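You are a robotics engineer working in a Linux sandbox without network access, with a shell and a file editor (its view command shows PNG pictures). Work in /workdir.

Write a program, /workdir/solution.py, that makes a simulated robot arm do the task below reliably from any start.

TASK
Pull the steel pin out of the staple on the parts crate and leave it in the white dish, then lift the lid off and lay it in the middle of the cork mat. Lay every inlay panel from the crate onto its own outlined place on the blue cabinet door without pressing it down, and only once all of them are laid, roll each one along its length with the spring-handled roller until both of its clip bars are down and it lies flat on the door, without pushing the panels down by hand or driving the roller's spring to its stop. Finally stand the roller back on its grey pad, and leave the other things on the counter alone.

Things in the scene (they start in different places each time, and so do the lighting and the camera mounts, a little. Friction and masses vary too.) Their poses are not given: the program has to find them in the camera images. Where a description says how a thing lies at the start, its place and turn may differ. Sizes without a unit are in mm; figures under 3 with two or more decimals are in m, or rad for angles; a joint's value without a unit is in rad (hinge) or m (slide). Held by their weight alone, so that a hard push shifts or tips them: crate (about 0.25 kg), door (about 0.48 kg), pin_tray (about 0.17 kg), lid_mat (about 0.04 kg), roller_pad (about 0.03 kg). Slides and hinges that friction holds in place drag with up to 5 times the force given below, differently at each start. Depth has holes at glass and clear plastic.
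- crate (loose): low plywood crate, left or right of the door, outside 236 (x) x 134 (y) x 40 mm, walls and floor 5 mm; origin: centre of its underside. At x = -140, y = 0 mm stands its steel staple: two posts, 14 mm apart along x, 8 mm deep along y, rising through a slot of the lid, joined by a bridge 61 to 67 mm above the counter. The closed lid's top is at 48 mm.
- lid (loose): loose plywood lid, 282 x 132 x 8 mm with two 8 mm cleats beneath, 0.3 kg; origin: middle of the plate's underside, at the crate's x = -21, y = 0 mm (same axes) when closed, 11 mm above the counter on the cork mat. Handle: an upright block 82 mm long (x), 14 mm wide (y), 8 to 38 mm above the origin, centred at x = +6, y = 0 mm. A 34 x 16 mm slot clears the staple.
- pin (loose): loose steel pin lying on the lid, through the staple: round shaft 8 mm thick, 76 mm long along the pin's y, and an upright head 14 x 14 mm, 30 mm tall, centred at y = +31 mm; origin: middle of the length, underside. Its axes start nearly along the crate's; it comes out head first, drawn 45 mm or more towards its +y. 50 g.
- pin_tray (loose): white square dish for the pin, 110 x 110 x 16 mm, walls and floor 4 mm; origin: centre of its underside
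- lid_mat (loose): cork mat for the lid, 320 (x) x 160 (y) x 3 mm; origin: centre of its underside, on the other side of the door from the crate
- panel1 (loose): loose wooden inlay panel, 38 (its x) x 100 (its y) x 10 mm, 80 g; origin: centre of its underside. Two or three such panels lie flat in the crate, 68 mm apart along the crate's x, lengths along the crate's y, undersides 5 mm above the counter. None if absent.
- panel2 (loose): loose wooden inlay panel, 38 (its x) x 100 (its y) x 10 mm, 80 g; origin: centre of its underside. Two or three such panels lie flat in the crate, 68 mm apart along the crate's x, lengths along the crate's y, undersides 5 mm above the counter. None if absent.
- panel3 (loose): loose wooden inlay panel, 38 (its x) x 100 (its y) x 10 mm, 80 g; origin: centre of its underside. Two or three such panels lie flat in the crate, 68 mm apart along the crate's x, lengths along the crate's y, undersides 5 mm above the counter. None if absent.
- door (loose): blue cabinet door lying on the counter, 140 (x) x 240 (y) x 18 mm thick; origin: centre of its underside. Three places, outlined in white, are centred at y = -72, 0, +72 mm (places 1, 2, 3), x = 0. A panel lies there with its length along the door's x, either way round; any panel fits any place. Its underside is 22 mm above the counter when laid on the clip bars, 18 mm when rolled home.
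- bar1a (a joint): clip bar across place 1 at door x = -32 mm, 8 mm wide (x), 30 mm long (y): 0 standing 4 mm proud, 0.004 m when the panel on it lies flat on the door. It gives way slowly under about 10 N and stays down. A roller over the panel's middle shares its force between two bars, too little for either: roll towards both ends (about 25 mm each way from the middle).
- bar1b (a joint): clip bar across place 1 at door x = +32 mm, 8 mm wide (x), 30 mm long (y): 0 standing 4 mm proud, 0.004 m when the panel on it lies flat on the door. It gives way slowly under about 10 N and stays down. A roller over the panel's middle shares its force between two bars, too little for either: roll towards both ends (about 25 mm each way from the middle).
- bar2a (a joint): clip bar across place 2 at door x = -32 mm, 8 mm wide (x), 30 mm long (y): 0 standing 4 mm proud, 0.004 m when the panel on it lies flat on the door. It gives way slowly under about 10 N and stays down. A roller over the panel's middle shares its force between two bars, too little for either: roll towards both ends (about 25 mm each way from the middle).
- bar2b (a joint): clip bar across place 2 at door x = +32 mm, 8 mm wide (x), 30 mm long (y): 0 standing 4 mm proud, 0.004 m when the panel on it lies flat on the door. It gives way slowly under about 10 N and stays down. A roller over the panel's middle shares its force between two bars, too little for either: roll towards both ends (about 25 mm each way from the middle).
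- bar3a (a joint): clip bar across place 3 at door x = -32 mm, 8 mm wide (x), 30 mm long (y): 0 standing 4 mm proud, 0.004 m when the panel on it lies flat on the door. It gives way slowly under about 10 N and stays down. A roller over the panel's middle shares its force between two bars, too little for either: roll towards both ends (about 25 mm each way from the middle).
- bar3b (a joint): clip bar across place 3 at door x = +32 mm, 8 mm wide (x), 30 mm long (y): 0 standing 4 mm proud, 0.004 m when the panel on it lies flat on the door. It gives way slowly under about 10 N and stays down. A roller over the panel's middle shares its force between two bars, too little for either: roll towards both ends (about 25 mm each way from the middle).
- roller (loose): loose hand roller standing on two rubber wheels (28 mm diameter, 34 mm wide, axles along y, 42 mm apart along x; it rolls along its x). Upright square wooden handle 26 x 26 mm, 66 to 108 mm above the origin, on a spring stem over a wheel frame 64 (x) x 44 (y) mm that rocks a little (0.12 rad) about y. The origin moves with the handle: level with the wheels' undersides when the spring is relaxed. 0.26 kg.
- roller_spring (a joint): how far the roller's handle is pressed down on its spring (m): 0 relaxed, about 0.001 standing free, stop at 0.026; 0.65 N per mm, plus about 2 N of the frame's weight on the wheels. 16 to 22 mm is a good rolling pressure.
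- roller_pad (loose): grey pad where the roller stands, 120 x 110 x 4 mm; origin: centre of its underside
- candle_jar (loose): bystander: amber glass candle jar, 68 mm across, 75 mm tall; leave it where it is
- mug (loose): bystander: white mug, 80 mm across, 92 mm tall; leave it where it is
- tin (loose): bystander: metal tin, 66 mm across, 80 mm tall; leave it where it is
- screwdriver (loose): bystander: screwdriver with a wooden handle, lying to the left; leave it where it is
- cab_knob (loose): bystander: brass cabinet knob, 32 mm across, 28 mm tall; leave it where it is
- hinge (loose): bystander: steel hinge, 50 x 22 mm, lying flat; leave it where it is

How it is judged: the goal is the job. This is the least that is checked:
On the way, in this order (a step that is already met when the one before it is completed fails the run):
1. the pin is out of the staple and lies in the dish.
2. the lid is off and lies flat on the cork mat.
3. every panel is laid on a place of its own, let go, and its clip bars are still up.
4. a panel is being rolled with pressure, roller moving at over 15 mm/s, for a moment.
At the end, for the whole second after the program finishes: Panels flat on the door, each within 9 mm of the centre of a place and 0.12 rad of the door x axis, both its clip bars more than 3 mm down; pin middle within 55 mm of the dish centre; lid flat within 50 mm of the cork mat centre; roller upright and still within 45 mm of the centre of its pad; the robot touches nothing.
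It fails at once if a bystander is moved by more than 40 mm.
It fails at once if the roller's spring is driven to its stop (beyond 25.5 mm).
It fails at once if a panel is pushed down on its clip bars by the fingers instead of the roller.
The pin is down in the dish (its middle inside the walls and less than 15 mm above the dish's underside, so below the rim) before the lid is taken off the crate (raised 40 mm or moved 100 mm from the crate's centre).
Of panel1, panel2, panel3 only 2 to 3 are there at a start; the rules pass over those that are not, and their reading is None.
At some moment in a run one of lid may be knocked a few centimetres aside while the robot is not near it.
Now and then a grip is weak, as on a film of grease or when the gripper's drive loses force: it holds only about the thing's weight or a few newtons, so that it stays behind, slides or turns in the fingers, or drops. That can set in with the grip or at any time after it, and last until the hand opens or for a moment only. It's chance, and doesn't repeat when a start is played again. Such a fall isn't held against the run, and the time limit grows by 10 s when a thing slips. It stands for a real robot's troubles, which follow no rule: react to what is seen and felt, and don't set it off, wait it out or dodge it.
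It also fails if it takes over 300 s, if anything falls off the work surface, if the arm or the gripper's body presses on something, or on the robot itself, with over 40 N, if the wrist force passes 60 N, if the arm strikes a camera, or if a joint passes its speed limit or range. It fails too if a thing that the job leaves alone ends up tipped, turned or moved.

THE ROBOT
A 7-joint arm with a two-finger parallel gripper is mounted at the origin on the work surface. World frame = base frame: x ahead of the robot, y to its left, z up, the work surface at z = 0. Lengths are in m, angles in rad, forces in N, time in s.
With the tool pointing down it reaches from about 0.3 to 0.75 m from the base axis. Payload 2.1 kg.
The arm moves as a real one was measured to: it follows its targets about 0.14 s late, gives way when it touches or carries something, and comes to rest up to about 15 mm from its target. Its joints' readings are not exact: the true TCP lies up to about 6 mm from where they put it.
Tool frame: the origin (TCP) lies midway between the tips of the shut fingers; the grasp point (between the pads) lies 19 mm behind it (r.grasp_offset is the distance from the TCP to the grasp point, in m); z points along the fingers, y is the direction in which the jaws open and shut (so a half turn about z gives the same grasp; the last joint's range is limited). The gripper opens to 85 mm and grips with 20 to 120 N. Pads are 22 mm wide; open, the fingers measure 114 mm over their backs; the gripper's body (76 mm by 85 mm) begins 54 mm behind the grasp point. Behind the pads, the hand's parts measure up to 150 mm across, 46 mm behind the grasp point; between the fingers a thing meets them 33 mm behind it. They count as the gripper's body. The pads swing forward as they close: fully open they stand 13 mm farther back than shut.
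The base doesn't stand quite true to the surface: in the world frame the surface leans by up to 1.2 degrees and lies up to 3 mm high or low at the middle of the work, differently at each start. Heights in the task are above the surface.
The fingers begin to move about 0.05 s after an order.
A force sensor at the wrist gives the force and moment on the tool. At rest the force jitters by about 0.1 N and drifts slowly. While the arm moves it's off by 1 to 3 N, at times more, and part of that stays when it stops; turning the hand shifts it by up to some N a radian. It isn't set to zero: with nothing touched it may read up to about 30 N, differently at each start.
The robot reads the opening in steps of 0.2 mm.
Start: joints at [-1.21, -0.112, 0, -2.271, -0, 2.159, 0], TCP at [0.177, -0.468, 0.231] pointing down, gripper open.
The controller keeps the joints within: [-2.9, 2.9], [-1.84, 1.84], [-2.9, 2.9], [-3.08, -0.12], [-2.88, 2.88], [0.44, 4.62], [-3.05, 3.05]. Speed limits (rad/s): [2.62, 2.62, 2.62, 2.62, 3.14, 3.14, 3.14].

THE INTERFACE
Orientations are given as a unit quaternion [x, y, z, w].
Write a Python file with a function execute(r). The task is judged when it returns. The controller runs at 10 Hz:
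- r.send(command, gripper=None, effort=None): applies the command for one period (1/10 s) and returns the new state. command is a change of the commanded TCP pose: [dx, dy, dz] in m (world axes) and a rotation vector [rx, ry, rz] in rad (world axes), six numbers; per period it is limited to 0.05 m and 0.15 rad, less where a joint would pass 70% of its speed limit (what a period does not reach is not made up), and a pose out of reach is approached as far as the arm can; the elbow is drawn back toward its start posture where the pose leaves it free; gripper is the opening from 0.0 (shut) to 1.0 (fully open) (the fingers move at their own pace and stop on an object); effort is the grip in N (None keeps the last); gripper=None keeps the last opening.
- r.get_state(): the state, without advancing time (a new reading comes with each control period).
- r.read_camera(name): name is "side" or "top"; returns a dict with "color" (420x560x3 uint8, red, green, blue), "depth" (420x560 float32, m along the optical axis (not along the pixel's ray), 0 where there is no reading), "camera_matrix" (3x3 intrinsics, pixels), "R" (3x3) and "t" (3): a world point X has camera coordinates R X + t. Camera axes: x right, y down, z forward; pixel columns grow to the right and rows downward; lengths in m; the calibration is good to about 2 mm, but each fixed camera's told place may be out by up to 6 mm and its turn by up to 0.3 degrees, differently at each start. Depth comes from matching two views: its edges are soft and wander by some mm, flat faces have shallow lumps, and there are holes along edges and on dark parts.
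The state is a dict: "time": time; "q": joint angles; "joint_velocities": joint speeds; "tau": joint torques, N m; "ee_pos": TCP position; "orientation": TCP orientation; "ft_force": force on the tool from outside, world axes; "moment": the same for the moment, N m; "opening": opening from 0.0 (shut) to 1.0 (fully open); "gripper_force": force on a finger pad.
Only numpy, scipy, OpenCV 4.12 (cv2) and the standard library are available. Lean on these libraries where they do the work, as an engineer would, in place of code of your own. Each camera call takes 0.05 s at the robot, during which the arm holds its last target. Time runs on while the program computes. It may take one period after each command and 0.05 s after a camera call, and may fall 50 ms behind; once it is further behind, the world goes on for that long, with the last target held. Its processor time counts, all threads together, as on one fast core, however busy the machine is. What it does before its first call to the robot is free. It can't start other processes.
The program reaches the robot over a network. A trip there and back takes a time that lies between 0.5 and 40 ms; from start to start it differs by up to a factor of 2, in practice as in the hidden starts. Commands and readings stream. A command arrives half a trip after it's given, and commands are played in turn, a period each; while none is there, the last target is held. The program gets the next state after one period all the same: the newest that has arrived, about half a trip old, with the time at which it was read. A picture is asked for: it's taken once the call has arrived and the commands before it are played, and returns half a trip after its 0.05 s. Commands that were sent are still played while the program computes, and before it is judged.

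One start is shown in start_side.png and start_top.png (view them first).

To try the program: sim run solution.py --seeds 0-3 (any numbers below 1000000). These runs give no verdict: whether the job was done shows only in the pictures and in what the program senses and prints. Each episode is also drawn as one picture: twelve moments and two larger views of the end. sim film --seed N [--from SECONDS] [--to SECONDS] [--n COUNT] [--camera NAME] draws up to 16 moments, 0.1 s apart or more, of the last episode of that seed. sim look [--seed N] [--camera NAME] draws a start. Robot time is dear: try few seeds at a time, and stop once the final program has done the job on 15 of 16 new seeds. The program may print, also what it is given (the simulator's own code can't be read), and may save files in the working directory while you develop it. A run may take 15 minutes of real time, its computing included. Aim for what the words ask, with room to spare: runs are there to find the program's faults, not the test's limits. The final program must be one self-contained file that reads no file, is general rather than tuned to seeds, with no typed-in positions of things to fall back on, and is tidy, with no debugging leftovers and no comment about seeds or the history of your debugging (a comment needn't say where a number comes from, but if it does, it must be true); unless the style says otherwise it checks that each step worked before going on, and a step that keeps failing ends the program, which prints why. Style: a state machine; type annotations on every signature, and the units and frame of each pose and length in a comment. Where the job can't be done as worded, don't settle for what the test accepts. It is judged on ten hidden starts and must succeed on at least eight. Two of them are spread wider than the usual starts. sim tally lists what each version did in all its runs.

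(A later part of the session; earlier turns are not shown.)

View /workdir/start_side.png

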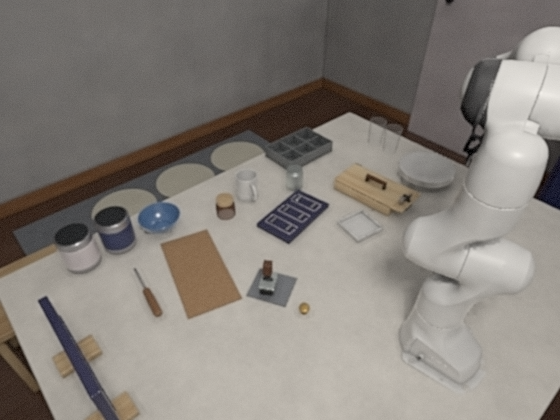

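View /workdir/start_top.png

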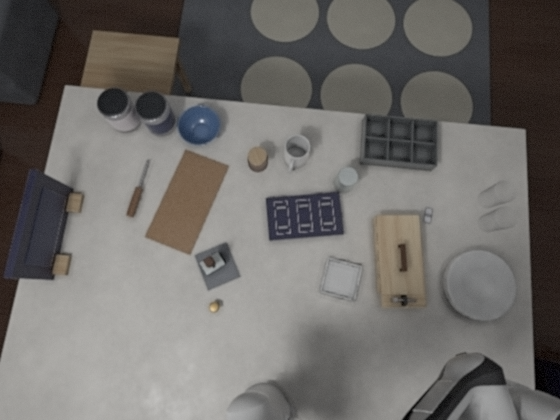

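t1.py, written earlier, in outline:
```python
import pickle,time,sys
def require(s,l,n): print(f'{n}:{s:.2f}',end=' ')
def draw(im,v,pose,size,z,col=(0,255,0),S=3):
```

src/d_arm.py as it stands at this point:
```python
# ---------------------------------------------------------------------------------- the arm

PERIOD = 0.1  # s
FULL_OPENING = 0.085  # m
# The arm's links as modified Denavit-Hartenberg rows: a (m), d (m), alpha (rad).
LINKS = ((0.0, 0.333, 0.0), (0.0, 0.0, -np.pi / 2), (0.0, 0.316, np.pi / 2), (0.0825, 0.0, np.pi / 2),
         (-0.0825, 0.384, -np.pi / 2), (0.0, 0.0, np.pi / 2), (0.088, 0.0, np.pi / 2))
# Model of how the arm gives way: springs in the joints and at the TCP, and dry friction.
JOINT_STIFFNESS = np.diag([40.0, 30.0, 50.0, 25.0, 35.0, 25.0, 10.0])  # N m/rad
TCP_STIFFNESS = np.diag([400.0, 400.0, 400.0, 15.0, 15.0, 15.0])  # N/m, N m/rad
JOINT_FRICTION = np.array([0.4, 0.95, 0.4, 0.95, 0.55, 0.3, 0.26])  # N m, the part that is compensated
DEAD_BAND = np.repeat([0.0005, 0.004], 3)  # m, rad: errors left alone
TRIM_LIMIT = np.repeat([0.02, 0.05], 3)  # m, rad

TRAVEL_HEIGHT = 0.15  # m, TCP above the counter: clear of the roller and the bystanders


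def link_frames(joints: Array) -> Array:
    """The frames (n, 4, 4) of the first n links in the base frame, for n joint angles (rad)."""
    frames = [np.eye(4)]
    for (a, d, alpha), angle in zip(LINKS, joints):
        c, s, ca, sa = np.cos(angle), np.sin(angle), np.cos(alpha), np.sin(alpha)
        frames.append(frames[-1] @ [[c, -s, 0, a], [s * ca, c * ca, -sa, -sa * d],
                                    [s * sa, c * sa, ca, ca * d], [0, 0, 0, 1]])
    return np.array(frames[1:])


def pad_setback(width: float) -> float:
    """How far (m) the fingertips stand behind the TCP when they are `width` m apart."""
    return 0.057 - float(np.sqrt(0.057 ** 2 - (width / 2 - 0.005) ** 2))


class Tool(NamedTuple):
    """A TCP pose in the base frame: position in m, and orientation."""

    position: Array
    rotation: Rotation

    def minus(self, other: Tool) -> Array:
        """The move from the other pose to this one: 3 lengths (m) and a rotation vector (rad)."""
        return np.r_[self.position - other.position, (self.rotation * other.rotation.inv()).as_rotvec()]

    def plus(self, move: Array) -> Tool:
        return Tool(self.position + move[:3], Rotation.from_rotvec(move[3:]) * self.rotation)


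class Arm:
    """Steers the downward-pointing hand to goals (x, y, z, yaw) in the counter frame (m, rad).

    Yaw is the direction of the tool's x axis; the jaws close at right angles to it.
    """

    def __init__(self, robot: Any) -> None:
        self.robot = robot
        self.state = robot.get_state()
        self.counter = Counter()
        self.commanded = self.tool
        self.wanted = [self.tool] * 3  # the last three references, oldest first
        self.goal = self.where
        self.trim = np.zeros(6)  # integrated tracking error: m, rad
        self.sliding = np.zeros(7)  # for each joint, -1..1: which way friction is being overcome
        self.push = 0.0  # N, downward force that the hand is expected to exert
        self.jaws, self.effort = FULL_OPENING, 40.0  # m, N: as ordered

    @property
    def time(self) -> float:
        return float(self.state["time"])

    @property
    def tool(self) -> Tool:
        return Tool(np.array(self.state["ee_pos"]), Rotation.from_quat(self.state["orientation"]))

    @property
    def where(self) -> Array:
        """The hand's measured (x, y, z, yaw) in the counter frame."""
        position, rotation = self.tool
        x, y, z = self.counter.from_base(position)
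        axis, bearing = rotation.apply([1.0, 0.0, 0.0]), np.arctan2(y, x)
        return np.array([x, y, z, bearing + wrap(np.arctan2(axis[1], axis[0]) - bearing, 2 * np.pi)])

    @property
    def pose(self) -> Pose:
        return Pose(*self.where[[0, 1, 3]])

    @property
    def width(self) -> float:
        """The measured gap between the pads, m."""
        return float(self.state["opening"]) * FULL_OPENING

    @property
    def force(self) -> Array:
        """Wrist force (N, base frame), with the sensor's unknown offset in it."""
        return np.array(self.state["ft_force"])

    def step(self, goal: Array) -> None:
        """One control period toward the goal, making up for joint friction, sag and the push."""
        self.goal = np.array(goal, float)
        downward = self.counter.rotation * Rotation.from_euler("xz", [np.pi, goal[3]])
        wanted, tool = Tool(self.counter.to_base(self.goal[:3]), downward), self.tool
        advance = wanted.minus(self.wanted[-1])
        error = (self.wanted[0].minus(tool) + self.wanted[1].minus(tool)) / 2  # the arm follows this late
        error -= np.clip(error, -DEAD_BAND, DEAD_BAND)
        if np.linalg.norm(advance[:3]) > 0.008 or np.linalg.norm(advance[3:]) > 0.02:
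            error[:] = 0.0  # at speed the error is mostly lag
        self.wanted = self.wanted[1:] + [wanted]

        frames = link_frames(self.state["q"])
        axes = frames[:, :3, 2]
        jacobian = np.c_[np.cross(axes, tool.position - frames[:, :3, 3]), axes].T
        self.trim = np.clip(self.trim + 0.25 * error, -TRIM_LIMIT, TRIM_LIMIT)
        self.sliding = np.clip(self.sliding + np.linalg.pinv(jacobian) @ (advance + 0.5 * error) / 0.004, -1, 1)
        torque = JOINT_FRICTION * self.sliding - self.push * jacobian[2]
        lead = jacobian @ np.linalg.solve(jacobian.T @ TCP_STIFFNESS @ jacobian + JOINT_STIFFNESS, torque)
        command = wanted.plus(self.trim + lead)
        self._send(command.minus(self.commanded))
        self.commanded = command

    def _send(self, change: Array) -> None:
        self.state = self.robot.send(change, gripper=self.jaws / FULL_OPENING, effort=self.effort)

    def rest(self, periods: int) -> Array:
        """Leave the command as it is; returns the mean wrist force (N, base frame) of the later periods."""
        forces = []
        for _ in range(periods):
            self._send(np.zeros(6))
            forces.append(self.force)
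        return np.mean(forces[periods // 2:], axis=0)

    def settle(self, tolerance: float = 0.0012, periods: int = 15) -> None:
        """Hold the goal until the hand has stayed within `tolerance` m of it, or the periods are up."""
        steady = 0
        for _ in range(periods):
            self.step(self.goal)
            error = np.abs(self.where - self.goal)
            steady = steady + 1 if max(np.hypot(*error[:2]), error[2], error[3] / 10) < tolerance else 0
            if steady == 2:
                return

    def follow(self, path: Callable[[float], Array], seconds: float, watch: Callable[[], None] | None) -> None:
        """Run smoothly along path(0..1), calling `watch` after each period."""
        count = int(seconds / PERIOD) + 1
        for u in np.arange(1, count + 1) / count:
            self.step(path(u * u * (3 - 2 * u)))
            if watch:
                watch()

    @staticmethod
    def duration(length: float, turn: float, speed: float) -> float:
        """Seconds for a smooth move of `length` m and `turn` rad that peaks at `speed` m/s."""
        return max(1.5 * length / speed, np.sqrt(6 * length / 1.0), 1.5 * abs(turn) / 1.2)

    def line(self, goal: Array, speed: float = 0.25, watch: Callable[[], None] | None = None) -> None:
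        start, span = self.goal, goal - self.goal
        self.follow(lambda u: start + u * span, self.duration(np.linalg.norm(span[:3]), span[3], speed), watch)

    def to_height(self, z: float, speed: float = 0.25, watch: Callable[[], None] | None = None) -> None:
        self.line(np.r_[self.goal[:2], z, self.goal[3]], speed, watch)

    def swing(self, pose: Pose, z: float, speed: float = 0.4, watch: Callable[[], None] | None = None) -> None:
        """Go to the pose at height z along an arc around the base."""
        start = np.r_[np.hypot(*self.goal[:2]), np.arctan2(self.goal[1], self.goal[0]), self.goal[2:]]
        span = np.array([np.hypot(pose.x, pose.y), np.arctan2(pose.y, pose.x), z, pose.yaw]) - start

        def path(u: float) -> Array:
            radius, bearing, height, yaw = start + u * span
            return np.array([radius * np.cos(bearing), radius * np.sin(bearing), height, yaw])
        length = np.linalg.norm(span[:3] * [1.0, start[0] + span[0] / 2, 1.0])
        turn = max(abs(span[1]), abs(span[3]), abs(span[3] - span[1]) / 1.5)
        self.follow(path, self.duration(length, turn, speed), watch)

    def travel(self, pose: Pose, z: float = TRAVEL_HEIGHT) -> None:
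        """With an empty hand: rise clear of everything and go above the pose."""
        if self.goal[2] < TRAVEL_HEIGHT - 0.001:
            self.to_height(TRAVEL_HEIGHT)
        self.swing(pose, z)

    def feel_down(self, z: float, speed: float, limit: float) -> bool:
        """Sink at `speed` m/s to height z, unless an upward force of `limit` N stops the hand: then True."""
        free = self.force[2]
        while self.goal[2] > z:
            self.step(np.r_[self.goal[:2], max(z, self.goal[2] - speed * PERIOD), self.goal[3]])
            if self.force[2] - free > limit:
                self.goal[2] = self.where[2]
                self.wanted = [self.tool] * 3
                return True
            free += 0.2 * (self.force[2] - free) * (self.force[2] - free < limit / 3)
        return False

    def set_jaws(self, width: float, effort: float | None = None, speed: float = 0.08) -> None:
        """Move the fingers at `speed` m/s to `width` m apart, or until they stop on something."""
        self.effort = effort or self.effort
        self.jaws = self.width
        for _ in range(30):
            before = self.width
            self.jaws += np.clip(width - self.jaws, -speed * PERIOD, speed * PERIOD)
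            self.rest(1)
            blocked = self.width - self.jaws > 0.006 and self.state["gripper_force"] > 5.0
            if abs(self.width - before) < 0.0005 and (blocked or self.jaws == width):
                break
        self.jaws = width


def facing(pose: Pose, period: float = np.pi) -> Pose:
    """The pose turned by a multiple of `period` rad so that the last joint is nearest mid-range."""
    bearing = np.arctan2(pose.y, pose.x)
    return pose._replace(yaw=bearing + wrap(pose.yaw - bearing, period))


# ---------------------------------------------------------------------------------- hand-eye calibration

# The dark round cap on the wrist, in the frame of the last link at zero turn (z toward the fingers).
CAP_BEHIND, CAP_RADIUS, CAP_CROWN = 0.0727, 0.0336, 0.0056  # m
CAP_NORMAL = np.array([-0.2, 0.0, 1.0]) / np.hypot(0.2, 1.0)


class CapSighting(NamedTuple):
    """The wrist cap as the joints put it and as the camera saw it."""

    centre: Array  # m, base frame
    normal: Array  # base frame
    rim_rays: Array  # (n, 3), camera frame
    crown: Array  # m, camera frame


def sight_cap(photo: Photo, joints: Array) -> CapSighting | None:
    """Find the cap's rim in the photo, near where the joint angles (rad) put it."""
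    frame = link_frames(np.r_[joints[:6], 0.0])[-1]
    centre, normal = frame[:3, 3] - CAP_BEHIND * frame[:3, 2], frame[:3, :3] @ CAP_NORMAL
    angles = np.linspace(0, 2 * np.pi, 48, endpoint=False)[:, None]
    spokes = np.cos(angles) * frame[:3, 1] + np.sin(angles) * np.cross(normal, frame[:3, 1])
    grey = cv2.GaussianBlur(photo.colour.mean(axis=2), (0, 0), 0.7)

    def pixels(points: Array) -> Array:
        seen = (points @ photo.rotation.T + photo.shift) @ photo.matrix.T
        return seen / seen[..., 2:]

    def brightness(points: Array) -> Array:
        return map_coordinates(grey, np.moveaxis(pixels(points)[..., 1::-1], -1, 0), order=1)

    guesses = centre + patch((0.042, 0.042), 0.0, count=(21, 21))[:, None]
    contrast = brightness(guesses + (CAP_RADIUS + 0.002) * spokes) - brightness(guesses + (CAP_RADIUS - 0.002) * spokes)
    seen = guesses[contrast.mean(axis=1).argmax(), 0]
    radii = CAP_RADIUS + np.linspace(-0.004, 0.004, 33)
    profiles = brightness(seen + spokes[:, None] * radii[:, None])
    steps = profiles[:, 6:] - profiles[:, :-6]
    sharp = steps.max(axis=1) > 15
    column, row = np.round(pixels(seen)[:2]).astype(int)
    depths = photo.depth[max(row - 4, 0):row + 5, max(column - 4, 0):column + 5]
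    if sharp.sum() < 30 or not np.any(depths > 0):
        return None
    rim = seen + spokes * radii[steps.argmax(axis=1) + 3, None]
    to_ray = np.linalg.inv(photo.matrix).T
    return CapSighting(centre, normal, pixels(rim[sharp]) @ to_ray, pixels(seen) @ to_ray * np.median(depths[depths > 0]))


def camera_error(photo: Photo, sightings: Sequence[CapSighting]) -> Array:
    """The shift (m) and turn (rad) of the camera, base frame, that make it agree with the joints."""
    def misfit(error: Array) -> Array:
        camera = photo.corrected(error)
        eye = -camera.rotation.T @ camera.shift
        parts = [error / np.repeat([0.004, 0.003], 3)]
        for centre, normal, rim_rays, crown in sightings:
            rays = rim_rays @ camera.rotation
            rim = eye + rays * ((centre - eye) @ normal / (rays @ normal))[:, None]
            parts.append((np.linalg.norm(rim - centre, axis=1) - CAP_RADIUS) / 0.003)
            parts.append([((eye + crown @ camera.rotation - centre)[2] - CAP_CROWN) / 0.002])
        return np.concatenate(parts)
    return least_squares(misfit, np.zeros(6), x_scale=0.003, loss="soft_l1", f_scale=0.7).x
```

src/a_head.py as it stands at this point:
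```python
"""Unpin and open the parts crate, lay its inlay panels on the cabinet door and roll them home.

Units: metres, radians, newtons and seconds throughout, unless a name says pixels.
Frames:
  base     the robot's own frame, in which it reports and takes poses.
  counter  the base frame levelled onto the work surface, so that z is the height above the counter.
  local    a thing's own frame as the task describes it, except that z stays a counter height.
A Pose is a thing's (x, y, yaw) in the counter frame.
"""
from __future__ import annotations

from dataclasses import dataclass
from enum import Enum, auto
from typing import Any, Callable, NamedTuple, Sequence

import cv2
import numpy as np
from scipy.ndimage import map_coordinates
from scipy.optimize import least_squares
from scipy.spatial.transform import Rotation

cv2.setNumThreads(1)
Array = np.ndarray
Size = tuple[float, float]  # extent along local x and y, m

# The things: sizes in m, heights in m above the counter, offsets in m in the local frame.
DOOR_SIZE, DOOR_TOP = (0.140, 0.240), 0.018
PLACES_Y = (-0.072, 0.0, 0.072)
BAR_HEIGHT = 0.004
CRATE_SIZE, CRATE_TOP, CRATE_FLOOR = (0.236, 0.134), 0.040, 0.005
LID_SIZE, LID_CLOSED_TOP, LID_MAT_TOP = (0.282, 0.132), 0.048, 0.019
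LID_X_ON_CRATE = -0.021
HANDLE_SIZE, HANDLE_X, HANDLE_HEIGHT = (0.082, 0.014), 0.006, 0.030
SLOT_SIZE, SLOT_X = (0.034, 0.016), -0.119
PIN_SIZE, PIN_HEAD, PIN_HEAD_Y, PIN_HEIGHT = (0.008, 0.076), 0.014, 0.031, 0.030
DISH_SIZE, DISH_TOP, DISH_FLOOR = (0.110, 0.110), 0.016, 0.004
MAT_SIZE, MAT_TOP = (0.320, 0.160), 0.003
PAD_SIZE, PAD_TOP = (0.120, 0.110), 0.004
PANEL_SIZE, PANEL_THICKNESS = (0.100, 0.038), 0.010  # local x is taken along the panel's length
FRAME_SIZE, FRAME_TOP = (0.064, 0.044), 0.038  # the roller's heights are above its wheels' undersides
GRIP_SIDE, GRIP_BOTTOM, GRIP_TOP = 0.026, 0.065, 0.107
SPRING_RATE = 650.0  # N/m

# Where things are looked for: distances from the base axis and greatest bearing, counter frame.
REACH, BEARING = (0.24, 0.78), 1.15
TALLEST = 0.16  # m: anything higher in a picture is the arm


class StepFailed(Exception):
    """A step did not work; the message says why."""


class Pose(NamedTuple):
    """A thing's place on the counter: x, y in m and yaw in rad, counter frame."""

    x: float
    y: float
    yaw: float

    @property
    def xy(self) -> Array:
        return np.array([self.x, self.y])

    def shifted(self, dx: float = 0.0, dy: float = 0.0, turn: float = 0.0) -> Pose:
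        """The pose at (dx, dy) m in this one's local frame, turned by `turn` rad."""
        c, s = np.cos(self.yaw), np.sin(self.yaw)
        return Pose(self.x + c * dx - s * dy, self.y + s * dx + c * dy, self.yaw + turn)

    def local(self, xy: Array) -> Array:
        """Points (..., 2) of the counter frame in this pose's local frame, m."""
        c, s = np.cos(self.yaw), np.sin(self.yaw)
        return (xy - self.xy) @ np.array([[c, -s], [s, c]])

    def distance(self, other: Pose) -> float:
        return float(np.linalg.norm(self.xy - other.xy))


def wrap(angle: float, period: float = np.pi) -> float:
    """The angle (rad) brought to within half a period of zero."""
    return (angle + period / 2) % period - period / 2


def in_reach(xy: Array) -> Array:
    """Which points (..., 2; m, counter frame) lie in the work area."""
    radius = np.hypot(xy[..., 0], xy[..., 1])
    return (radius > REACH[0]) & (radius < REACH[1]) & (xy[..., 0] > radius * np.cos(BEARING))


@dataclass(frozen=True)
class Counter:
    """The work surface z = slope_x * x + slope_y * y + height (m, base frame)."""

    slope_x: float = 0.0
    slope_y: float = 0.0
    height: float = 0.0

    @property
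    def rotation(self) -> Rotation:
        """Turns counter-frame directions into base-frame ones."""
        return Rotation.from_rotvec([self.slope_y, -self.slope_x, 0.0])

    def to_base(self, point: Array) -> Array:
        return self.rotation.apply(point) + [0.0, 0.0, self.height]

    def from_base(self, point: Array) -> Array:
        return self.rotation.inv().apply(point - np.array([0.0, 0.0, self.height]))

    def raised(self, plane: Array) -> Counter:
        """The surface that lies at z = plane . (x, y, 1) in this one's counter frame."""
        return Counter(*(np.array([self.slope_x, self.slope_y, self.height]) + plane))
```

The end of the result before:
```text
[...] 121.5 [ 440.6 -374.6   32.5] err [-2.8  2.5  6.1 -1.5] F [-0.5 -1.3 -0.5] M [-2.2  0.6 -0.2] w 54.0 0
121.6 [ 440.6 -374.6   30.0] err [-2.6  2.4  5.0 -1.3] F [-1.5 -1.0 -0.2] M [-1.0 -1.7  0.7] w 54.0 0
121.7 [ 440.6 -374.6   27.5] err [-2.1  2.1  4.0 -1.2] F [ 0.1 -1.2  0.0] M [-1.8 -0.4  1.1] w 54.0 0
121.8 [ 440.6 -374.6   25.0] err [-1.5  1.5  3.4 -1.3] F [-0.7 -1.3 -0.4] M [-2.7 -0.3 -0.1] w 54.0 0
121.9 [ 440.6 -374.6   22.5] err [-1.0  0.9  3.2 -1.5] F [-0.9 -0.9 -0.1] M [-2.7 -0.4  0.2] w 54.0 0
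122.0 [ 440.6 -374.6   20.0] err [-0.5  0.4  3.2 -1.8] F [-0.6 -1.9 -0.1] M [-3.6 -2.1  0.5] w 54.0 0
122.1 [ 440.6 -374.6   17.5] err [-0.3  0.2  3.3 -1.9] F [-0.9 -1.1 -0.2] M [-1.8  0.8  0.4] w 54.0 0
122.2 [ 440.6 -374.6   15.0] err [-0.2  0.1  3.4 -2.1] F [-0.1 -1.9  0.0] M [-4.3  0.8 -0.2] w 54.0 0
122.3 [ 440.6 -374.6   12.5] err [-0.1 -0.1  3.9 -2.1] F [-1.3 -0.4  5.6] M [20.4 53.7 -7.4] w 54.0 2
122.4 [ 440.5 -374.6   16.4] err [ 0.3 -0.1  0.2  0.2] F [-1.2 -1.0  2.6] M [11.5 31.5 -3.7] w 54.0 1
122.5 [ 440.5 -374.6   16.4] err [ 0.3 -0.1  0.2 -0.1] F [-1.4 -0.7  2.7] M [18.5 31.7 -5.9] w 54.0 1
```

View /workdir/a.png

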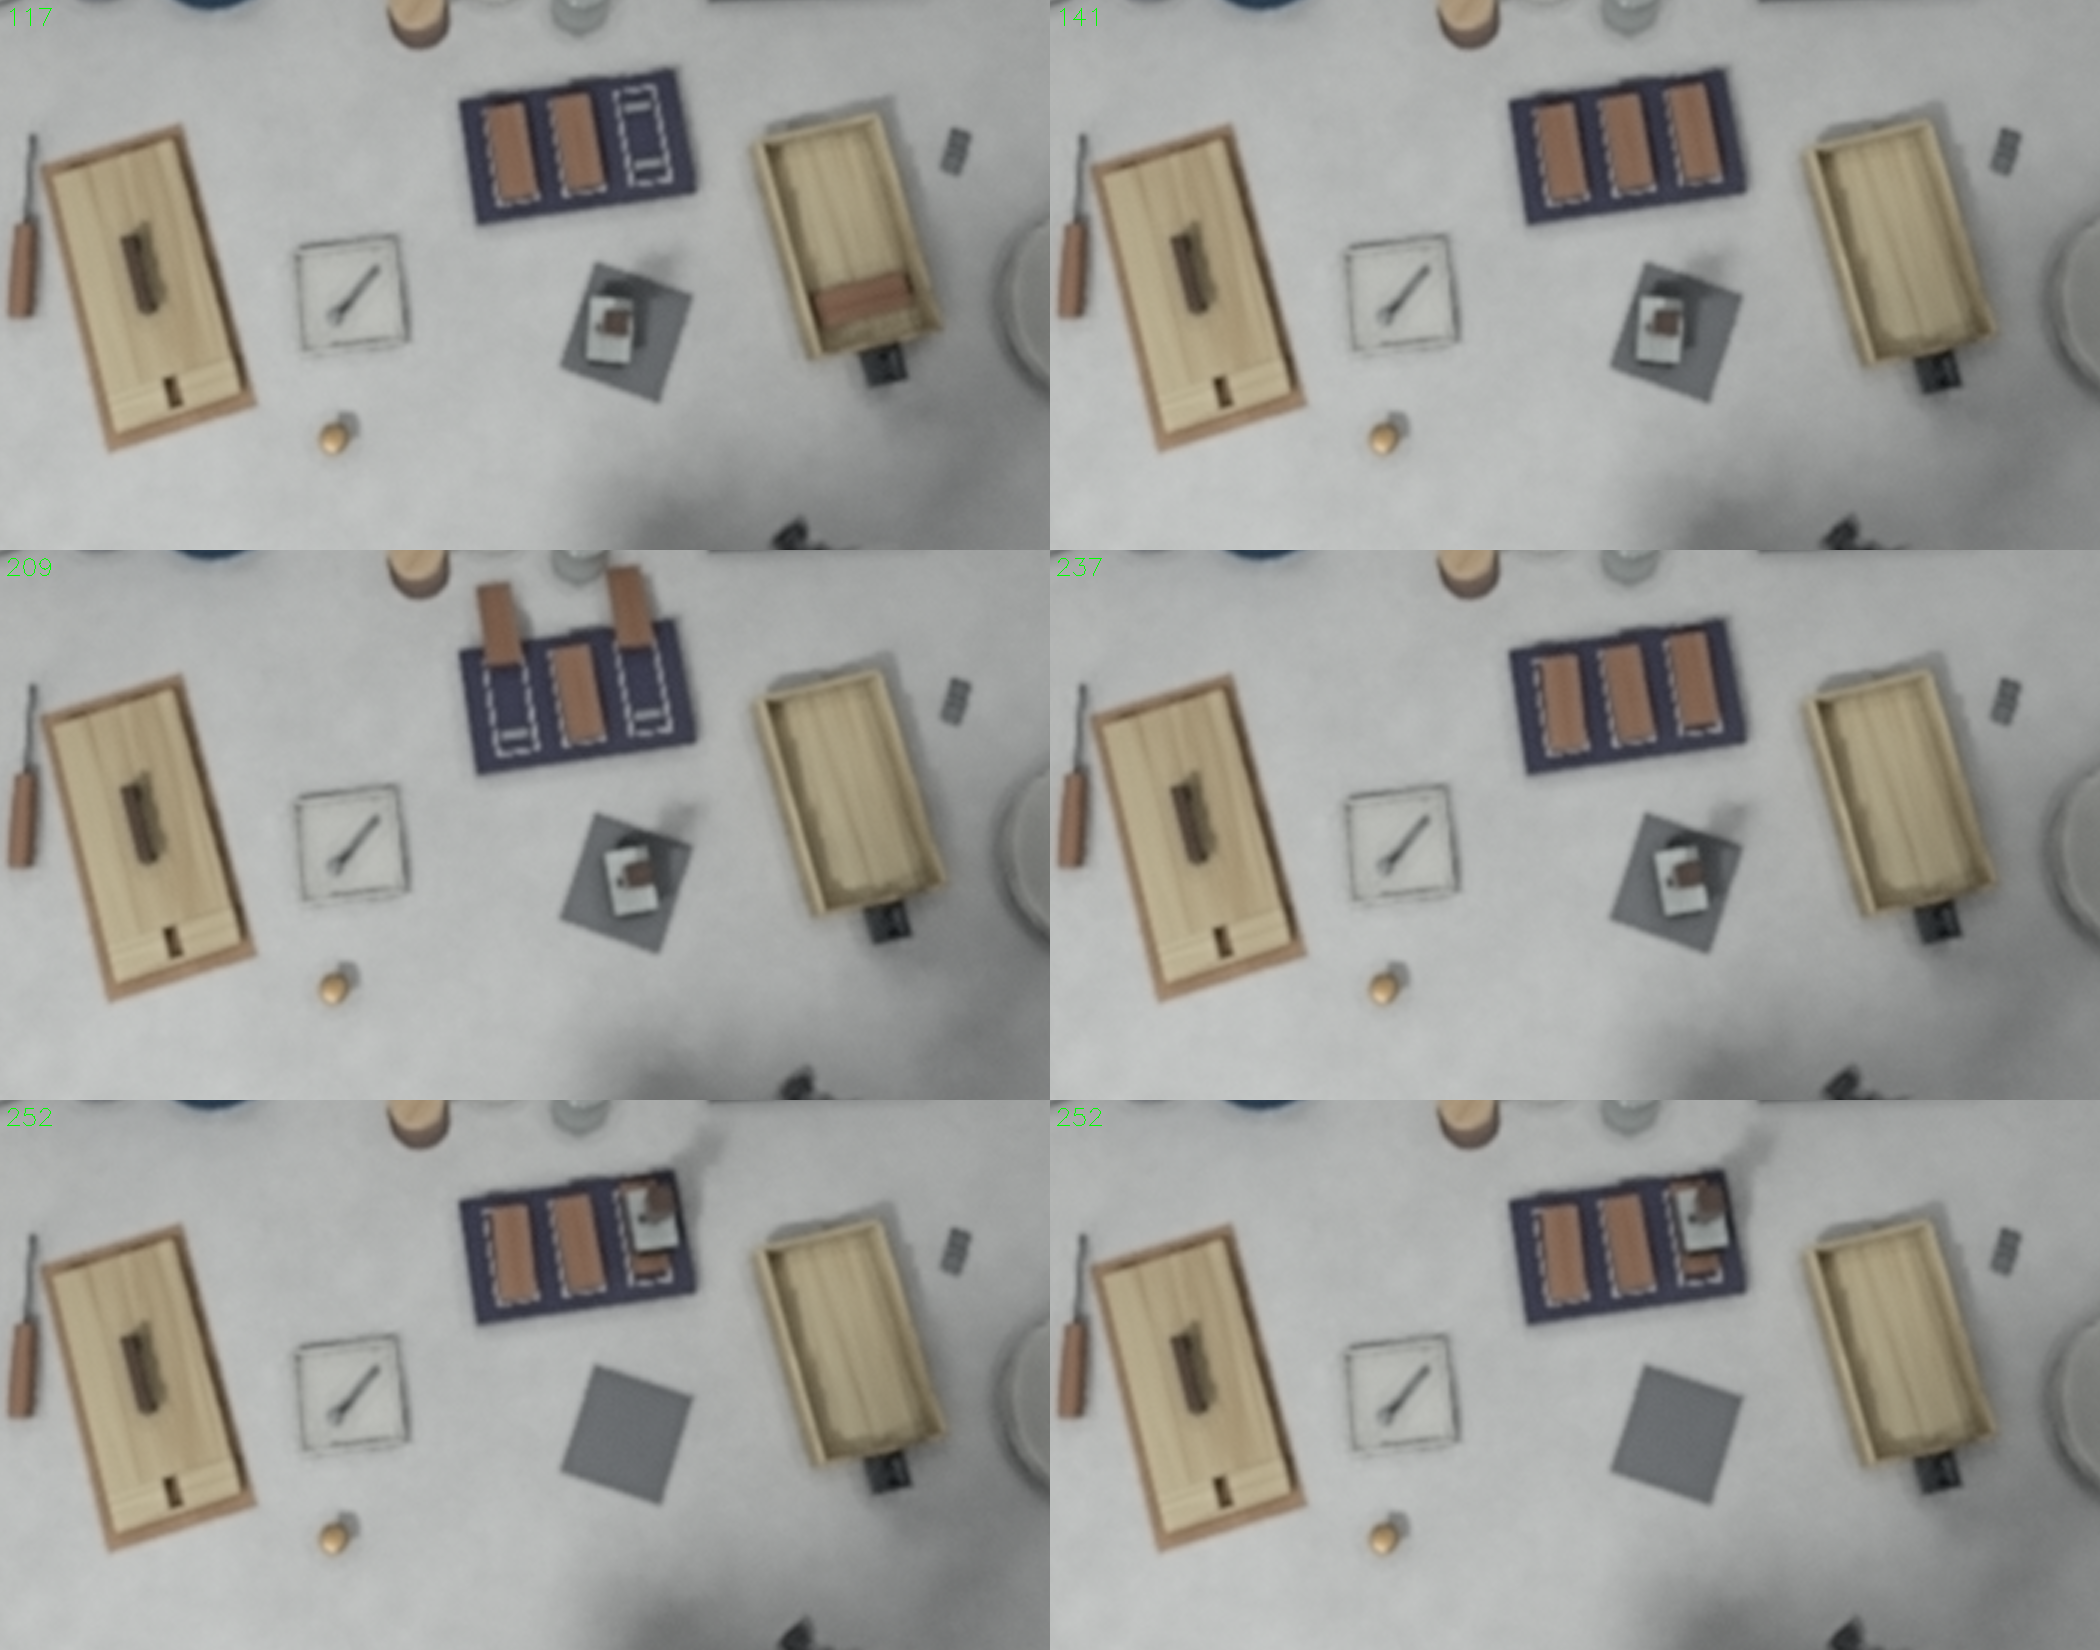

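```bash
cd /workdir; python3 - <<'E'
s=open('src/d_arm.py').read()
s=s.replace('''        downward = self.counter.rotation * Rotation.from_euler("xz", [np.pi, goal[3]])
''','''        outward = np.r_[goal[:2], 0.0] / np.hypot(*goal[:2])
        downward = (self.counter.rotation * Rotation.from_rotvec(self.lean * outward)
                    * Rotation.from_euler("xz", [np.pi, goal[3]]))
''')
s=s.replace('''            error[:] = 0.0  # at speed the error is mostly lag
''','''            self.calm = 0
        self.calm += 1
        if self.calm < 4:
            error[:] = 0.0  # at speed, and just after, the error is mostly lag and overshoot
''')
s=s.replace('''        self.push = 0.0 ''','''        self.calm = 0  # periods since the reference last moved fast
        self.lean = 0.0  # rad: the hand's tilt about the line out from the base axis
        self.push = 0.0 ''')
s=s.replace("np.sqrt(6 * length / 1.0)","np.sqrt(6 * length / 0.65)")
s=s.replace('''    def swing(''','''    def lean_to(self, angle: float) -> None:
        start = self.lean

        def path(u: float) -> Array:
            self.lean = start + u * (angle - start)
            return self.goal
        self.follow(path, self.duration(0.0, angle - start, 1.0) * 1.3, None)

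    def swing(''')
open('src/d_arm.py','w').write(s)
E
cat > src/e_ex.py <<'E'
import pickle
def execute(r):
    arm=Arm(r);O=[]
    photo=lambda n=3:Photo.of([r.read_camera('top') for _ in range(n)])
    ph=photo(4);arm.counter=Counter().raised(View(ph,Counter()).plane);arm.jaws=0
    for x,y,leans in((.48,-.33,(.55,.75)),(.45,-.05,(-.6,-.75)),(.48,.33,(-.4,-.6))):
        arm.travel(Pose(x,y,np.arctan2(y,x)+np.pi/2*np.sign(-y)))
        for l in leans:
            arm.lean_to(l);arm.rest(5);p=photo(2);arm.rest(1);O.append((p.__dict__,arm.state))
        arm.lean_to(0)
    pickle.dump((ph.__dict__,O),open(f'/workdir/data/tip_{ph.shift[0]:.5f}.pkl','wb'))
E
cat src/a_head.py src/b_vision.py src/d_arm.py src/e_ex.py > dev.py; sim run dev.py --seeds 0-1
cat > v7.py <<'E'
from t1 import *
T=[]
for k in('0.01706','0.04059'):
  bg,O=pickle.load(open(f'data/tip_{k}.pkl','rb'))
  for p,s in O:
    v=View(Photo(**p),Counter());M=Rotation.from_quat(s['orientation']).as_matrix();u=v.pixels(s['ee_pos'])
    im=cv2.warpAffine(np.clip(p['colour'][...,::-1]*1.3,0,255).astype(np.uint8),np.array([[8,0,200-8*u[0]],[0,8,200-8*u[1]]]),(400,400),flags=cv2.INTER_CUBIC)
    for a in(-1,1):
      for b in(-1,1):
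        for c in(0,-.035): cv2.circle(im,tuple(((v.pixels(s['ee_pos']+M@[a*.011,b*.007,c])-u)*8+200).round().astype(int)),2,(0,0,255),-1)
    T.append(im);print(np.round(s['q'],2))
cv2.imwrite('a.png',np.vstack([np.hstack(T[i:i+4]) for i in(0,4,8)]))
E
python3 v7.py
```

View /workdir/a.png

```text
seed 0: ran (20.88 s)
  peaks (forces smoothed over 0.04 s; joint_speed as a share of its limit): {'wrist_N': 1.06, 'joint_speed': 0.49}
seed 1: ran (21.01 s)
  peaks (forces smoothed over 0.04 s; joint_speed as a share of its limit): {'wrist_N': 1.07, 'joint_speed': 0.48}
seed 0 drawn, picture: /workdir/pics/film_20_0.png
seed 1 drawn, picture: /workdir/pics/film_20_1.png
2 run
[-1.03  0.35  0.24 -1.97  0.53  2.11 -2.09]
[-1.11  0.43  0.25 -1.91  0.67  1.98 -2.23]
[-0.17  0.02  0.33 -2.4  -0.67  2.12 -0.86]
[-0.01  0.09  0.24 -2.35 -0.78  1.99 -0.73]
[ 0.74  0.27  0.01 -2.02 -0.47  2.17  2.01]
[ 0.88  0.33 -0.07 -1.97 -0.63  2.06  2.16]
[-1.02  0.35  0.23 -1.95  0.51  2.09 -2.06]
[-1.09  0.43  0.24 -1.9   0.66  1.98 -2.2 ]
[-0.15  0.03  0.31 -2.38 -0.66  2.09 -0.87]
[ 0.01  0.1   0.23 -2.33 -0.77  1.96 -0.75]
[ 0.74  0.29 -0.   -1.99 -0.45  2.15  1.98]
[ 0.89  0.35 -0.07 -1.94 -0.61  2.04  2.13]
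```

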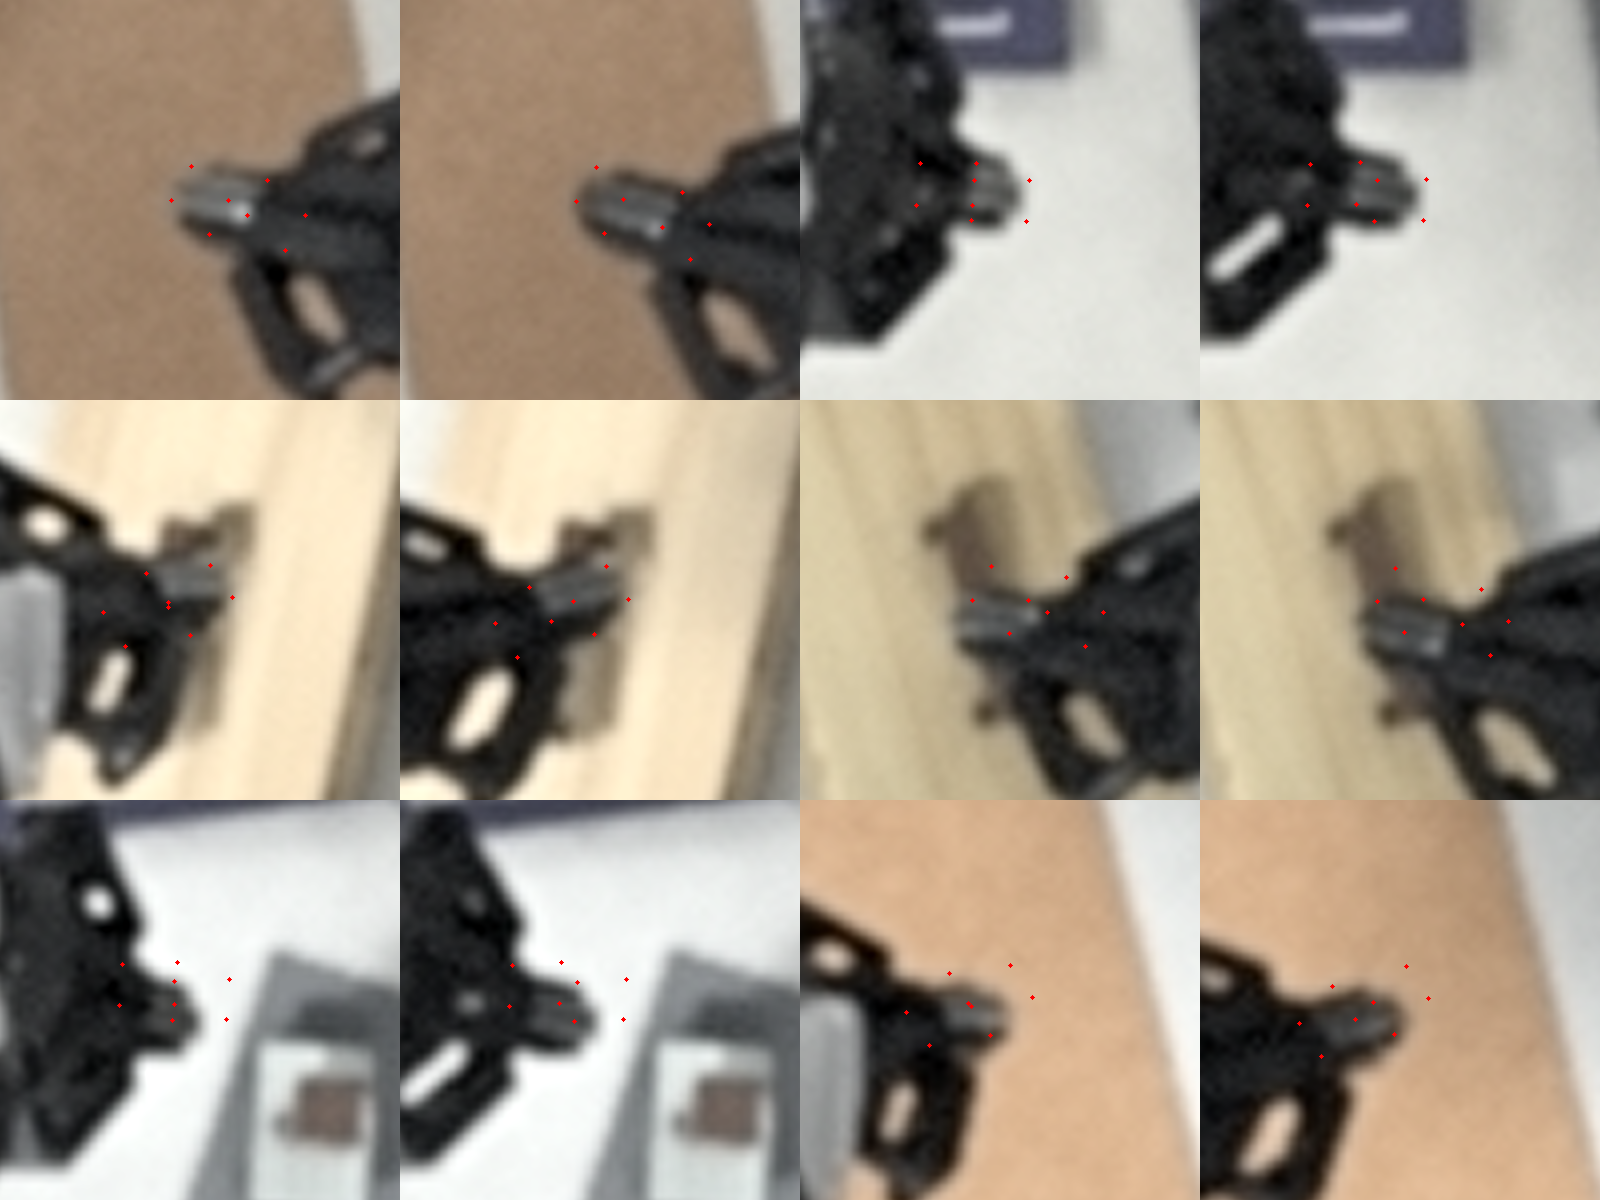

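```bash
cd /workdir; python3 - <<'E'
s=open('src/d_arm.py').read()
s=s[:s.index('# The dark round cap')]+'''# Corners of the shut fingers' last 22 mm, tool frame, m; the very tips are tapered.
FINGERTIPS = np.array([[sx * x, sy * y, z] for x, y, z in ((0.010, 0.005, -0.001), (0.011, 0.008, -0.008), (0.011, 0.008, -0.022))
                       for sx in (-1, 1) for sy in (-1, 1)])


def plain_spot(view: View, near: Pose, z: float) -> Pose:
    """A spot at height z, close to the given one, that the camera sees against a bright background."""
    dimmest = cv2.erode(np.minimum(view.light, 0.8), np.ones((23, 23), np.uint8))
    spots = patch((0.12, 0.12), z, count=(13, 13))
    merit = view.read(dimmest, spots, near) - np.linalg.norm(spots[:, :2], axis=1)
    return near.shifted(*spots[merit.argmax(), :2])


def sight_fingertips(view: View, before: View, tcp: Array, rotation: Rotation) -> Array | None:
    """The pixel at which the TCP is seen, given its pose by the joints (m, counter frame)."""
    rays = tcp + rotation.apply(FINGERTIPS) - view.eye
    corners = view.eye[:2] + rays[:, :2] * ((tcp[2] - view.eye[2]) / rays[:, 2:]) - tcp[:2]
    hull = cv2.convexHull(corners.astype(np.float32), returnPoints=False)[:, 0]
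    rim, normals = [], []
    for a, b in zip(hull, np.roll(hull, -1)):
        if max(FINGERTIPS[[a, b], 2]) > FINGERTIPS[-1, 2]:  # the rearmost side lies within the hand
            side = corners[b] - corners[a]
            for u in np.arange(0.0005, np.linalg.norm(side), 0.001) / np.linalg.norm(side):
                rim.append([*(corners[a] + u * side), tcp[2]])
                normals.append(np.array([side[1], -side[0], 0.0]) / np.linalg.norm(side))
    clear = np.clip(view.light / before.light, 0.0, 1.0)
    clear = np.maximum(clear, 0.4 / np.maximum(before.light, 0.7) - 0.1)  # evens out the pads' paler sides
    rim, normals = np.array(rim), np.array(normals)
    template = [mean_of(clear, rim + 0.0025 * normals), mean_of(clear, rim - 0.0025 * normals, -1.0)]
    guesses = patch((0.044, 0.044), 0.0, tuple(tcp[:2]), (29, 29))
    pose, contrast = view.refine(template, view.best(template, guesses)[0], 0.002, 0.0)
    return view.pixels(np.r_[pose.xy, tcp[2]]) if contrast > 0.15 else None


def camera_error(photo: Photo, positions: Array, pixels: Array) -> Array:
    """The camera's shift (m) and turn (rad) that put the positions (n, 3; m, base frame) on their pixels."""
    def misfit(error: Array) -> Array:
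        camera = photo.corrected(error)
        seen = (positions @ camera.rotation.T + camera.shift) @ camera.matrix.T
        return np.r_[(seen[:, :2] / seen[:, 2:] - pixels).ravel() / 0.3, error / np.repeat([0.005, 0.003], 3)]
    return least_squares(misfit, np.zeros(6), x_scale=0.003).x


'''
open('src/d_arm.py','w').write(s)
s=open('src/a_head.py').read().replace("from scipy.ndimage import map_coordinates\n","");open('src/a_head.py','w').write(s)
E
cat > v7.py <<'E'
from t1 import *
exec(open('src/d_arm.py').read())
T=[]
for k in('0.01706','0.04059'):
  bg,O=pickle.load(open(f'data/tip_{k}.pkl','rb'));b=View(Photo(**bg),Counter())
  for p,s in O:
    v=View(Photo(**p),Counter());R=Rotation.from_quat(s['orientation']);px=sight_fingertips(v,b,s['ee_pos'],R)
    if px is None: print(None);continue
    d=np.linalg.solve(v.projection[:,:3],np.r_[px,1]);X=v.eye+d*(s['ee_pos'][2]-v.eye[2])/d[2];print(np.round((X-s['ee_pos'])*1e3,1))
    u=px;M=R.as_matrix()
    im=cv2.warpAffine(np.clip(p['colour'][...,::-1]*1.3,0,255).astype(np.uint8),np.array([[10,0,200-10*u[0]],[0,10,200-10*u[1]]]),(400,400),flags=cv2.INTER_CUBIC)
    cv2.polylines(im,[cv2.convexHull(((v.pixels(X+R.apply(FINGERTIPS))-u)*10+200).round().astype(np.int32))],True,(0,0,255));T.append(im)
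T+=[T[0]*0]*(12-len(T))
cv2.imwrite('a.png',np.vstack([np.hstack(T[i:i+4]) for i in(0,4,8)]))
E
python3 v7.py
```

View /workdir/a.png

```text
Traceback (most recent call last):
  File "/workdir/v7.py", line 2, in <module>
    exec(open('src/d_arm.py').read())
    ~~~~^^^^^^^^^^^^^^^^^^^^^^^^^^^^^
  File "<string>", line 33, in <module>
  File "<string>", line 39, in Tool
NameError: name 'Tool' is not defined. Did you mean: 'bool'?
```

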